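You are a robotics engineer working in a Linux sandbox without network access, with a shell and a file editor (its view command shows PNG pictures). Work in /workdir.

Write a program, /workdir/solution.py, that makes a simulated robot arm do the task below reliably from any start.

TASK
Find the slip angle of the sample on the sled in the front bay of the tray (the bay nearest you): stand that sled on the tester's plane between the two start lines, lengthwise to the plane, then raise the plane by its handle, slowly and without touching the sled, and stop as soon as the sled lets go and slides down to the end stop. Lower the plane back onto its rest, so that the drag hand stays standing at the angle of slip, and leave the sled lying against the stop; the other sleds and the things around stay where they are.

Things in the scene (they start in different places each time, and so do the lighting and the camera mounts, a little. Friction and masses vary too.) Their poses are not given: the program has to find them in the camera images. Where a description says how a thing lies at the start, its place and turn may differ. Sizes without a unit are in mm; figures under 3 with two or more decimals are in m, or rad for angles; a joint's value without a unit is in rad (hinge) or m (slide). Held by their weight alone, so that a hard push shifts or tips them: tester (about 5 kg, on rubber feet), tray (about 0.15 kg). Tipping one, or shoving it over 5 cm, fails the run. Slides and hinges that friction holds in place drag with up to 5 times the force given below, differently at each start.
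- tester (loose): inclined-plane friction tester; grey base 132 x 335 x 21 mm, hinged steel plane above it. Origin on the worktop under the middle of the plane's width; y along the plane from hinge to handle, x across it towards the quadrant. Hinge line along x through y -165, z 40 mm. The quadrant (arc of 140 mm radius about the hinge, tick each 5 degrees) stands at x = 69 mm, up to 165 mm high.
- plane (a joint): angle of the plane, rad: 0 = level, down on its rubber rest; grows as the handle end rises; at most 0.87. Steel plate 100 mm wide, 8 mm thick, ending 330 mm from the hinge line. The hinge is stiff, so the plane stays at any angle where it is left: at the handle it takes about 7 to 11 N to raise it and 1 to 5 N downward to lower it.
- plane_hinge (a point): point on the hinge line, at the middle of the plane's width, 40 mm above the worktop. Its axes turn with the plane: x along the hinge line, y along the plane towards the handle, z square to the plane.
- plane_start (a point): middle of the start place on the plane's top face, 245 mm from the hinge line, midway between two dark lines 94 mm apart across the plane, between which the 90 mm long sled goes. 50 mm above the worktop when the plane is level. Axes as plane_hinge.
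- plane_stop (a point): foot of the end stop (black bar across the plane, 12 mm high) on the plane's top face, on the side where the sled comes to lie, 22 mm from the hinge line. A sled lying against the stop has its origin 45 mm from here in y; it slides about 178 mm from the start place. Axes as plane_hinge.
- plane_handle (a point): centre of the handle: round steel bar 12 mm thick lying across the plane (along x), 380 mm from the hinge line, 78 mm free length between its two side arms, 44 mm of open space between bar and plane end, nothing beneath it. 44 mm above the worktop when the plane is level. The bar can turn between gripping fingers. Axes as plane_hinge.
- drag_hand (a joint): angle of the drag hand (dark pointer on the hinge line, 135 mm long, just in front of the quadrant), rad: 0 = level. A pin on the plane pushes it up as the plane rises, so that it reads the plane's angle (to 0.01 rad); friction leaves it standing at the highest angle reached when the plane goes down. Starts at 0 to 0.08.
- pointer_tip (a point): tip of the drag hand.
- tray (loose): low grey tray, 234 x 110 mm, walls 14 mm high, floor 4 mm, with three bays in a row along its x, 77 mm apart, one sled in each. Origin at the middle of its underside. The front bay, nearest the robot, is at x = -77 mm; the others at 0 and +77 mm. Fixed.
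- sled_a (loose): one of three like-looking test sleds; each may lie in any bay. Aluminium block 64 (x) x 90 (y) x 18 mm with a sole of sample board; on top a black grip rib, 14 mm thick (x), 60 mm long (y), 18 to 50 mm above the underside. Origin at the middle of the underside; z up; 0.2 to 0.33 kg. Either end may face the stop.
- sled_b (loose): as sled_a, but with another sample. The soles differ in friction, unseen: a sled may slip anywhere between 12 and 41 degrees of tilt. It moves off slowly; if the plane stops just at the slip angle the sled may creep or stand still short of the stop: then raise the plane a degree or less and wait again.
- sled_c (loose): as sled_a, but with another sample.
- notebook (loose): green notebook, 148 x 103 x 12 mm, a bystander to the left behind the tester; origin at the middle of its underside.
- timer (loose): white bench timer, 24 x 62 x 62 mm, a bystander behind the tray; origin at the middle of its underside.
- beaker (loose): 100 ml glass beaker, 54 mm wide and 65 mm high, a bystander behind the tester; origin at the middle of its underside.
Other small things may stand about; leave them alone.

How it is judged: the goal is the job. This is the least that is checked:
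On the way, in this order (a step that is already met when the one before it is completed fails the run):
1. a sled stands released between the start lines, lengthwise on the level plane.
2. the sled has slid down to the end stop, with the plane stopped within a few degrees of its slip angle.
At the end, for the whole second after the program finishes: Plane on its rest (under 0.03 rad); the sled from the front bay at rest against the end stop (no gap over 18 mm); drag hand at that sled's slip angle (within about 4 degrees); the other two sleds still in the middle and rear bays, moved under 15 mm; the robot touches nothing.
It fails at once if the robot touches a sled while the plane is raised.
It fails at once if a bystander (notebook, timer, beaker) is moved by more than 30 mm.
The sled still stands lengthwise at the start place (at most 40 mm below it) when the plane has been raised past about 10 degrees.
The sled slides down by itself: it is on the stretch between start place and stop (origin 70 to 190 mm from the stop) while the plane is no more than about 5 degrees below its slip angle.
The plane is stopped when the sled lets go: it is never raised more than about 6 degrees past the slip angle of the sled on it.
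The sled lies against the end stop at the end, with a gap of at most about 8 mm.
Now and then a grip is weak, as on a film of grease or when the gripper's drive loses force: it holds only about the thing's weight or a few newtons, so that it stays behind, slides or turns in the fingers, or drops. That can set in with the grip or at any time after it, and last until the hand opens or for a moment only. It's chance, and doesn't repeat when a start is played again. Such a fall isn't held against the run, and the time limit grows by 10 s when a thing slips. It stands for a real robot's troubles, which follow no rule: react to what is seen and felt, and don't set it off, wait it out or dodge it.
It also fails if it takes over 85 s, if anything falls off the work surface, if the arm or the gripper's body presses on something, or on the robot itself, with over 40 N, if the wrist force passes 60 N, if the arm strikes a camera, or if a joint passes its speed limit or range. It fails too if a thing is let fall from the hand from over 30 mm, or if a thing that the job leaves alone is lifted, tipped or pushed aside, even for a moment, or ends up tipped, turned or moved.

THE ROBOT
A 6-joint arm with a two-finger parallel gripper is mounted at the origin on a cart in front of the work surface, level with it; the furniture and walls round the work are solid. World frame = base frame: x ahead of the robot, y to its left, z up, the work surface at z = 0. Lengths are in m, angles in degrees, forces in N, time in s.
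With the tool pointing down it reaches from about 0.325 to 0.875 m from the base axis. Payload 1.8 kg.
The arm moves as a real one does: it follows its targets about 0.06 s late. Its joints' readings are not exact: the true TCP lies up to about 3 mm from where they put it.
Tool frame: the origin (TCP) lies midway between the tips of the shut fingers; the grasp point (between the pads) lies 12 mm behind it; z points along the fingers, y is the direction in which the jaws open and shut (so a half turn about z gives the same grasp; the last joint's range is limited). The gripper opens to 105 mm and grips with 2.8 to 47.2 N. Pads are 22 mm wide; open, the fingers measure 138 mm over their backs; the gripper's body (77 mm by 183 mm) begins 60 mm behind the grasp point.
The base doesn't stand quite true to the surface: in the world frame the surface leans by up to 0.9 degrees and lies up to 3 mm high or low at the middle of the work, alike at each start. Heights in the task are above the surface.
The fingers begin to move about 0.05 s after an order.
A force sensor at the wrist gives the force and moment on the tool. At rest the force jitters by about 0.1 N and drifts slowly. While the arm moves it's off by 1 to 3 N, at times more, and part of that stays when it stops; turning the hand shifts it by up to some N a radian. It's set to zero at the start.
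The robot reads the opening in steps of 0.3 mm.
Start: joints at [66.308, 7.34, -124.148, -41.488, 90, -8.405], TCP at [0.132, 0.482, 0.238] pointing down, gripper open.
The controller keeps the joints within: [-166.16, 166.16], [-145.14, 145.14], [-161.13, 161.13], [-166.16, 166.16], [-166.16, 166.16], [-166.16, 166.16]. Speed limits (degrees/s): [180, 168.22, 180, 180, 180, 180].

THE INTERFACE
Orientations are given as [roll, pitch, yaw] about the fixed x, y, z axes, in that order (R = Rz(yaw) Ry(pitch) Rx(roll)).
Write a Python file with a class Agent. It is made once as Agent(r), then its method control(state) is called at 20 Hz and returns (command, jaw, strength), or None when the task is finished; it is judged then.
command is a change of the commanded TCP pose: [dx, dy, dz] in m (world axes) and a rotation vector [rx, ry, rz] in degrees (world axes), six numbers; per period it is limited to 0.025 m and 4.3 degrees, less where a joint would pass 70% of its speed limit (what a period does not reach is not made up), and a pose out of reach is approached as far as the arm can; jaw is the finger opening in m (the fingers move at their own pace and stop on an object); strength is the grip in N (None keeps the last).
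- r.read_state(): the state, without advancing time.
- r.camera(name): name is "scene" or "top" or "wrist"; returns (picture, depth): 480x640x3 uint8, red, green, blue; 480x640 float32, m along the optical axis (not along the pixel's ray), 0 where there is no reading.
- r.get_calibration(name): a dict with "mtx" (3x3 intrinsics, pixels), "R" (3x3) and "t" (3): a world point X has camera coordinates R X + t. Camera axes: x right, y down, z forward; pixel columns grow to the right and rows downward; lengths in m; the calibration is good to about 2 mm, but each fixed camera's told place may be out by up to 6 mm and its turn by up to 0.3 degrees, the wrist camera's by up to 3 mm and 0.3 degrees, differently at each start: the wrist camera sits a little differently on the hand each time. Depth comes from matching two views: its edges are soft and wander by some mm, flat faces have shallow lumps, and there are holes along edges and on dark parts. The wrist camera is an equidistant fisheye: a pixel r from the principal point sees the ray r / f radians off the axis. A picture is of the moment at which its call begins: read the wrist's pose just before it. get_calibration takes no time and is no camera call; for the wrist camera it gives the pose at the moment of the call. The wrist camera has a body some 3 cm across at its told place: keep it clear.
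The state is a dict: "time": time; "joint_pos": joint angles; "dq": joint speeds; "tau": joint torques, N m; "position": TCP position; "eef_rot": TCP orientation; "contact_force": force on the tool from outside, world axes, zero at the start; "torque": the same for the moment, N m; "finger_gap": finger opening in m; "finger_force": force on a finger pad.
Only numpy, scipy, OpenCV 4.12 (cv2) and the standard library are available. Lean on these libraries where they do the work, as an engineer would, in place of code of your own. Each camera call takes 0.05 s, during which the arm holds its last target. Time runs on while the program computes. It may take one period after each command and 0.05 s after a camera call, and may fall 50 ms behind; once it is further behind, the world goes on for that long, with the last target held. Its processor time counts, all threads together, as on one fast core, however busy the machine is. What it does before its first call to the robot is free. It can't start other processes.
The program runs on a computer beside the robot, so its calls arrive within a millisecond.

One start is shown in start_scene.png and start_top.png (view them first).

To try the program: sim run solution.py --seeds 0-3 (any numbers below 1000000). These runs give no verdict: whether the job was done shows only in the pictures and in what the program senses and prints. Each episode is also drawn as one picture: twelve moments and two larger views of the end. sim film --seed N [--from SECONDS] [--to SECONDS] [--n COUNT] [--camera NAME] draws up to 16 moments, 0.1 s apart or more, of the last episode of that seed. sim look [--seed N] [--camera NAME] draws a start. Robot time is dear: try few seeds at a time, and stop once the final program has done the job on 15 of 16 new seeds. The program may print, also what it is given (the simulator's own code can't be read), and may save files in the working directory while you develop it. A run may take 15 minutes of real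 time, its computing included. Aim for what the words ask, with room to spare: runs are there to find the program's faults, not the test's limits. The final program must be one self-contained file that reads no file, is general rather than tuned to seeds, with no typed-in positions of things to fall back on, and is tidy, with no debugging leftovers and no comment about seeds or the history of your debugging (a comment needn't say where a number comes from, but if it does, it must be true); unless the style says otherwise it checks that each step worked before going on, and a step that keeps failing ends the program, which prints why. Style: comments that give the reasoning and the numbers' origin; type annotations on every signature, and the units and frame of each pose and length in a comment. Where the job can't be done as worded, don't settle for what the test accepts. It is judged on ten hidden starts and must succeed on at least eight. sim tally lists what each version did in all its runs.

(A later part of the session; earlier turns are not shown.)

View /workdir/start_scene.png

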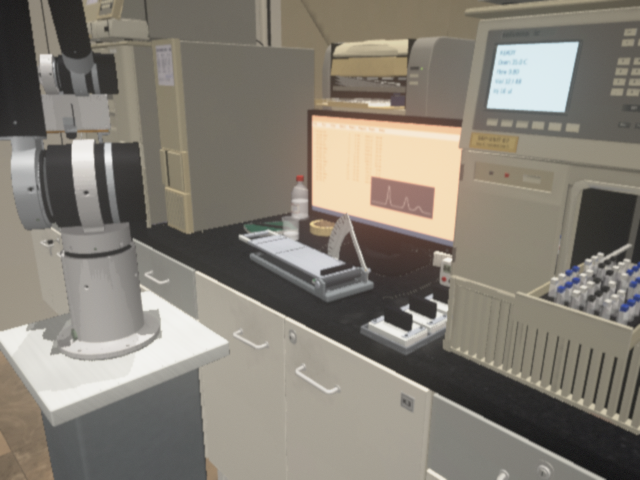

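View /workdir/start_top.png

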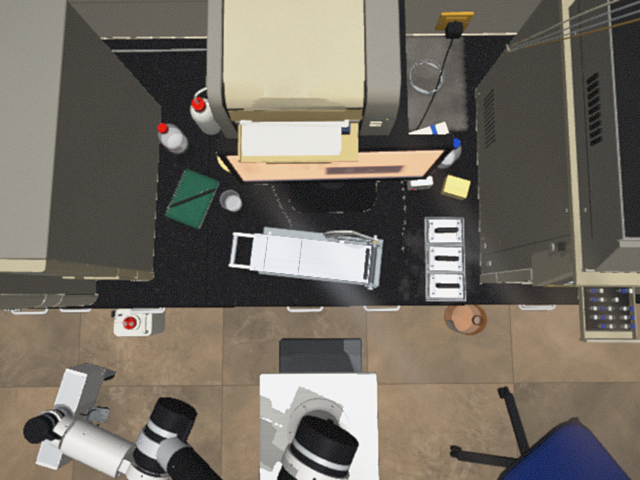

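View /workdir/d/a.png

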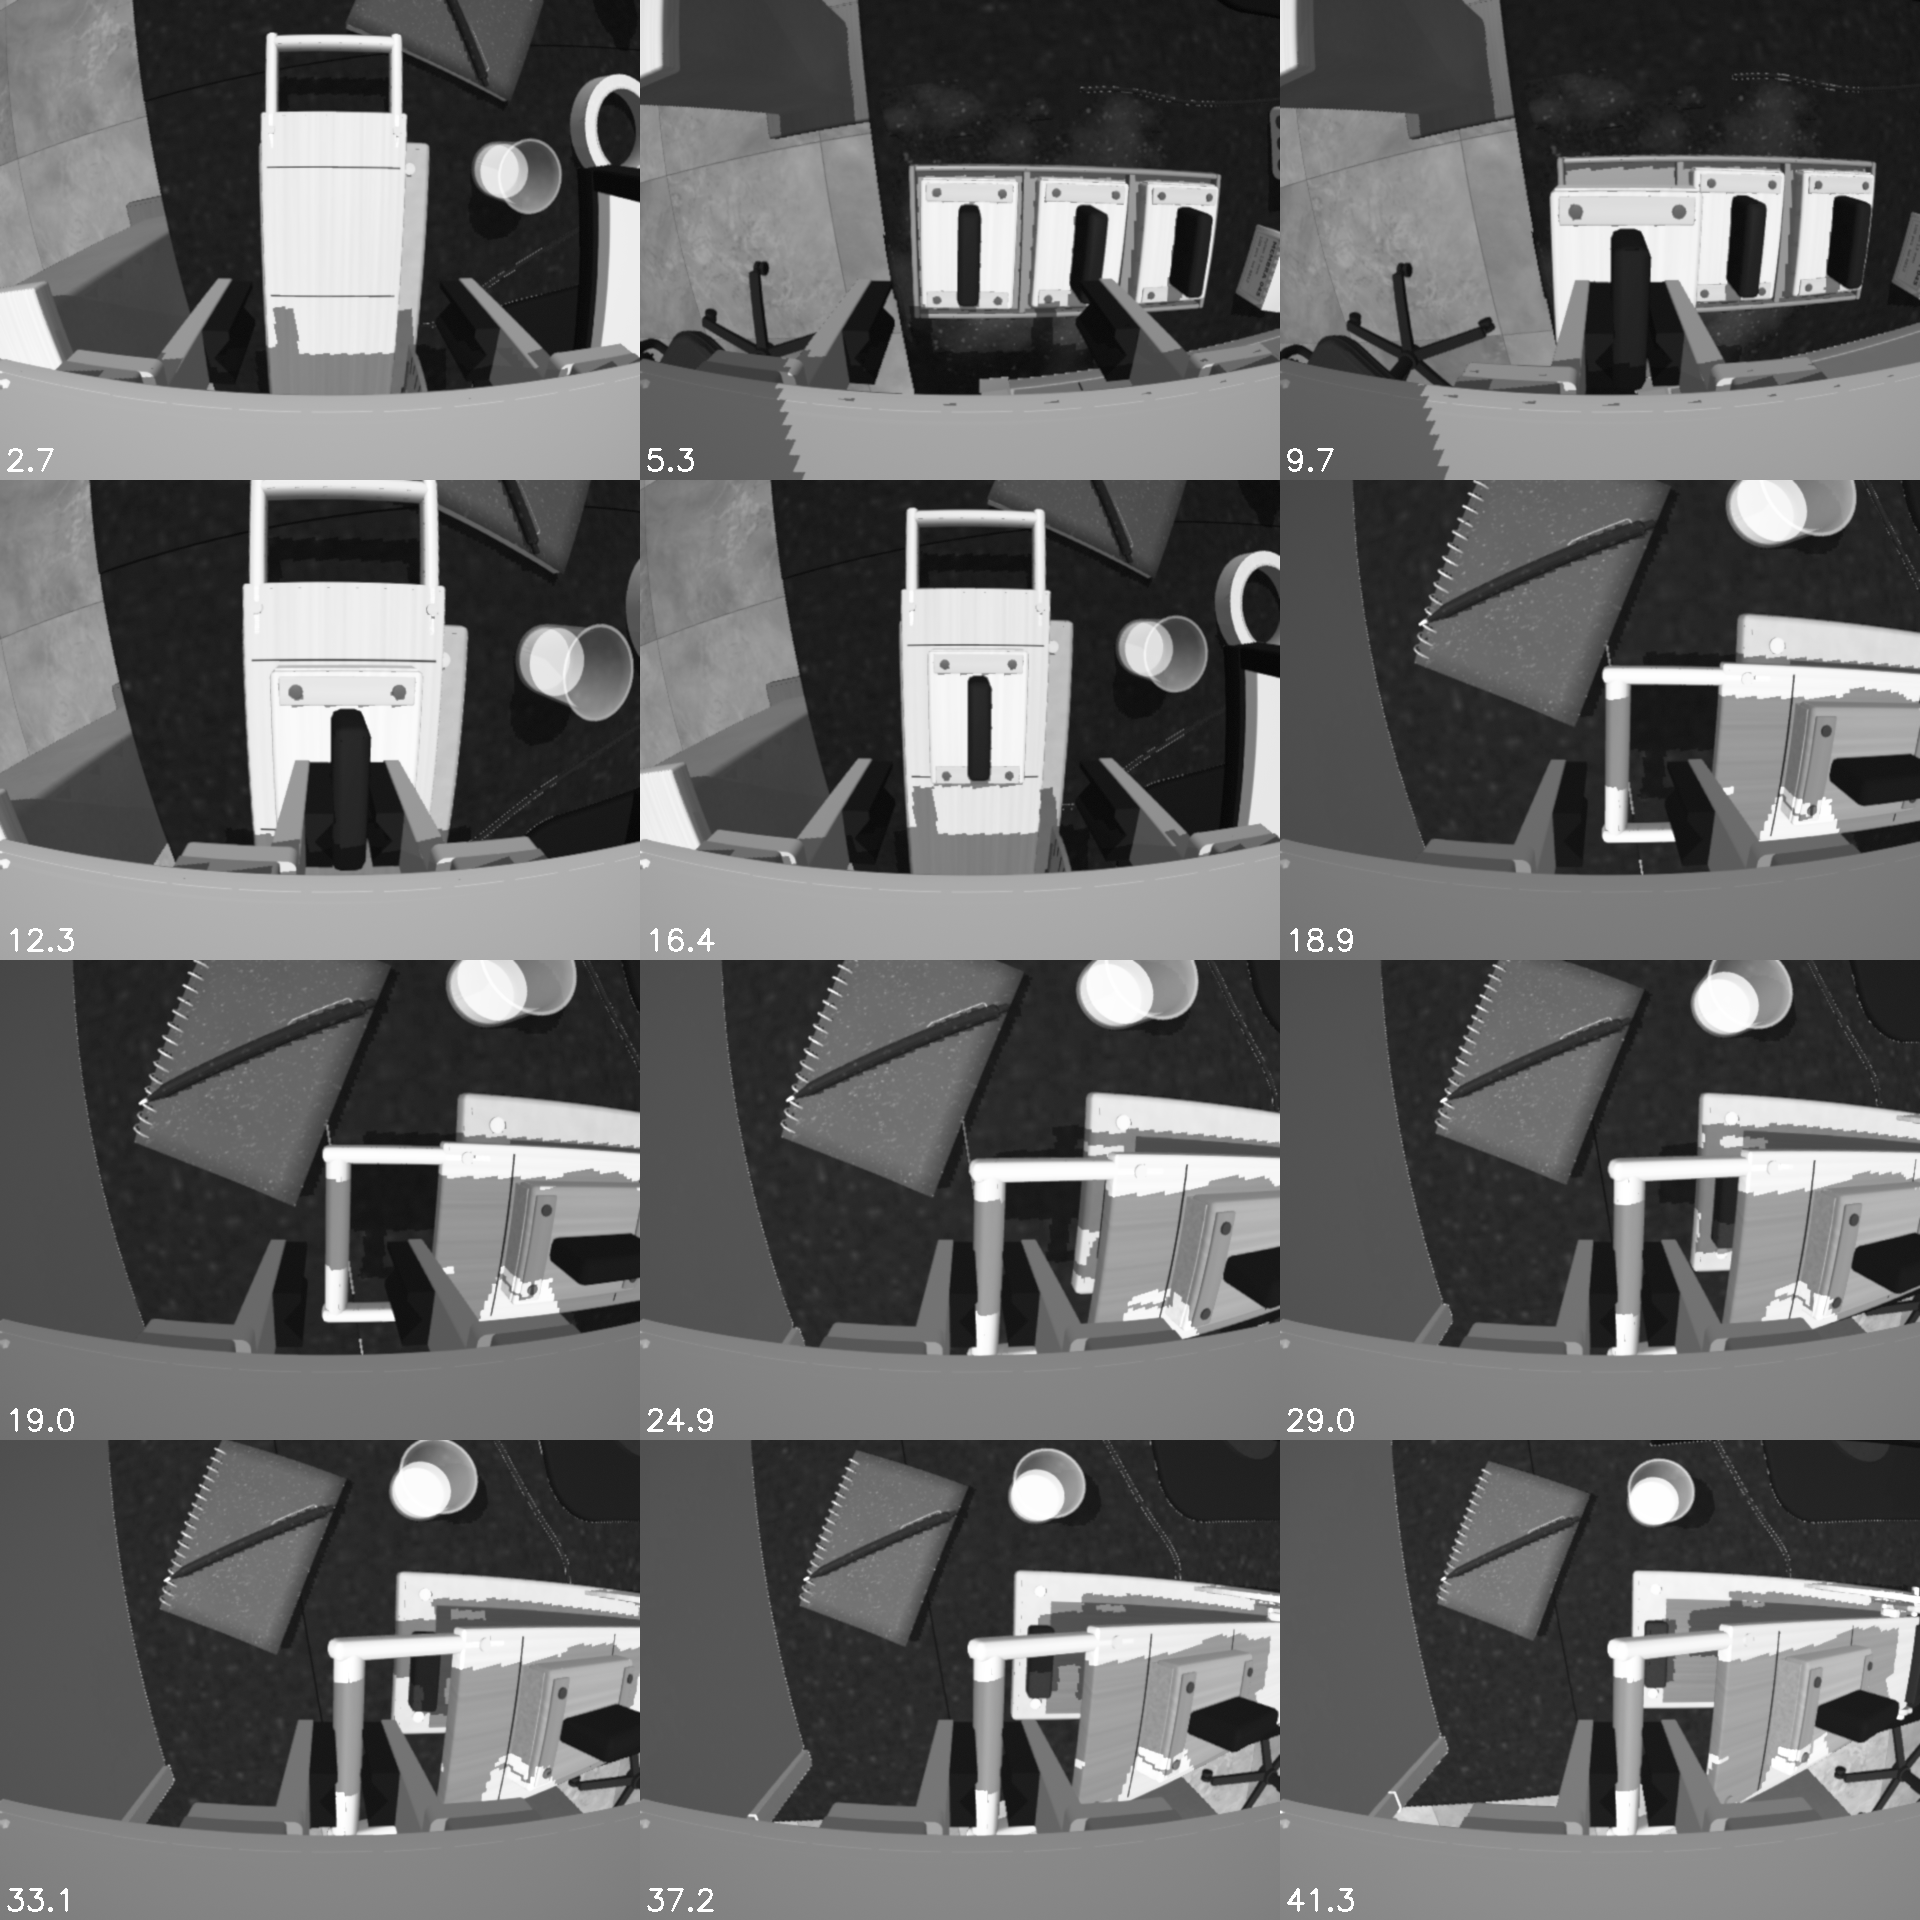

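```bash
cd /workdir; cat > exp.py <<'E'
exec(open('/workdir/solution.py').read())
Base=Agent
class Agent(Base):
    def job(s):
        np.set_printoptions(suppress=True,precision=1,linewidth=200)
        P=pose((.47,.18,.075))@ACROSS
        def rec(name,n,d=(0,0,0)):
            o=[]
            for i in range(n):
                yield s.command(pose(d)@s.goal);o.append((s.state['position']-P[:3,3])*1000)
            o=np.array(o)[1::2];print(name,'goal',(s.goal[:3,3]-P[:3,3])*1000);[print('   ',o[:,k]) for k in range(3)]
        yield from s.move(pose((.44,0,.2))@ACROSS)
        yield from s.move(pose((0,-.05,.08))@P)
        P=raised(P,.06)
        yield from s.move(P,speed=.3)
        yield from rec('hold',40)
        yield from rec('step',1,(0,-.0015,0));yield from rec('hold',30)
        yield from rec('ramp+',40,(0,.00015,0));yield from rec('hold',20)
        yield from rec('ramp-',30,(0,-.00015,0));yield from rec('hold',20)
        yield from s.move(pose((0,-.012,.012))@P);yield from s.move(P,speed=.02)
        yield from rec('slow approach',20);yield from rec('down',20,(0,0,-.00025))
E
sim run exp.py --seeds 2
```

```text
seed 2: ran (18.8 s)
  peaks (forces smoothed over 0.04 s; joint_speed as a share of its limit): {'wrist_N': 1.09, 'joint_speed': 0.36}
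  printed:
    hold goal [0. 0. 0.]
        [-0.4 -0.4 -0.4 -0.4 -0.3 -0.1  0.   0.   0.   0.   0.   0.   0.3  0.4  0.5  0.5  0.5  0.5  0.5  0.5]
        [1.6 1.6 1.6 1.6 1.6 1.7 1.7 1.7 1.7 1.7 1.7 1.7 1.  0.7 0.6 0.6 0.6 0.6 0.6 0.6]
        [-0.5 -0.5 -0.5 -0.5 -0.3  0.5  1.   1.1  1.1  1.1  1.1  1.1  1.1  1.1  1.1  1.1  1.1  1.1  1.1  1.1]
    step goal [ 0.  -1.5  0. ]
        []
        []
        []
    hold goal [ 0.  -1.5  0. ]
        [1.  1.1 1.2 1.3 1.3 1.3 1.3 1.3 1.3 1.3 1.3 1.  0.3 0.3 0.6]
        [-0.8 -1.1 -1.  -1.  -1.  -1.  -1.  -1.  -1.  -1.  -1.  -1.1 -1.2 -1.2 -1.2]
        [1.1 1.2 1.7 1.9 1.9 1.9 1.9 1.9 1.9 1.9 1.9 1.6 1.2 1.2 1.5]
    ramp+ goal [0.  4.5 0. ]
        [ 0.6  0.6  0.6  0.6  0.6  0.6  0.6  0.2 -0.2 -0.4 -0.5 -0.6  0.5  0.4  0.2  0.2  0.2  0.2  0.2  0.2]
        [-1.2 -1.2 -1.2 -1.2 -1.2 -1.2 -1.   0.1  0.9  1.5  1.9  2.3  2.8  3.1  3.4  3.6  3.9  4.2  4.6  4.8]
        [1.5 1.5 1.5 1.5 1.5 1.5 1.5 1.5 1.5 1.5 1.5 1.5 2.4 2.  1.3 1.  0.9 0.9 0.9 0.9]
    hold goal [0.  4.5 0. ]
        [0.2 0.2 0.2 0.2 0.2 0.2 0.2 0.2 0.2 0.2]
        [5.  5.  5.1 5.  5.1 5.  5.1 5.  5.  5. ]
        [0.9 0.9 0.9 0.9 0.9 0.9 0.9 0.9 0.9 0.9]
    ramp- goal [0. 0. 0.]
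        [ 0.2  0.2  0.2  0.2  0.2  0.2  0.2  0.2  0.4  0.8  1.2  1.2  0.2 -0.2 -0.4]
        [5.  5.  5.  5.  5.  5.1 5.  5.  4.6 3.5 2.6 2.  1.3 0.9 0.5]
        [ 0.9  0.9  0.9  0.9  0.9  0.9  0.9  0.9  0.9  0.9  0.9  0.8 -0.  -0.4 -0.6]
    hold goal [0. 0. 0.]
        [-0.5 -0.6 -0.3  0.2  0.2  0.2  0.3  0.3  0.3  0.3]
        [0.3 0.3 0.3 0.4 0.4 0.5 0.5 0.5 0.5 0.5]
        [-0.8 -0.8 -0.1  0.7  0.9  0.9  0.9  0.9  1.   1. ]
    slow approach goal [0. 0. 0.]
        [-1.2 -0.8 -0.1  0.   0.1  0.1  0.2  0.2  0.2  0.2]
        [0.2 0.3 0.5 0.5 0.5 0.5 0.5 0.5 0.5 0.5]
        [-0.1  0.1  0.6  0.7  0.8  0.8  0.8  0.8  0.8  0.8]
    down goal [ 0.  0. -5.]
        [0.2 0.8 0.8 0.9 1.  1.2 1.4 1.6 1.8 2. ]
        [0.5 0.7 0.7 0.8 0.9 0.9 1.  1.  1.  1.1]
        [ 0.9  1.1  0.3 -0.4 -0.8 -1.1 -1.5 -1.8 -2.2 -2.6]
seed 2 drawn, picture: /workdir/pics/film_13_2.png
1 run
```

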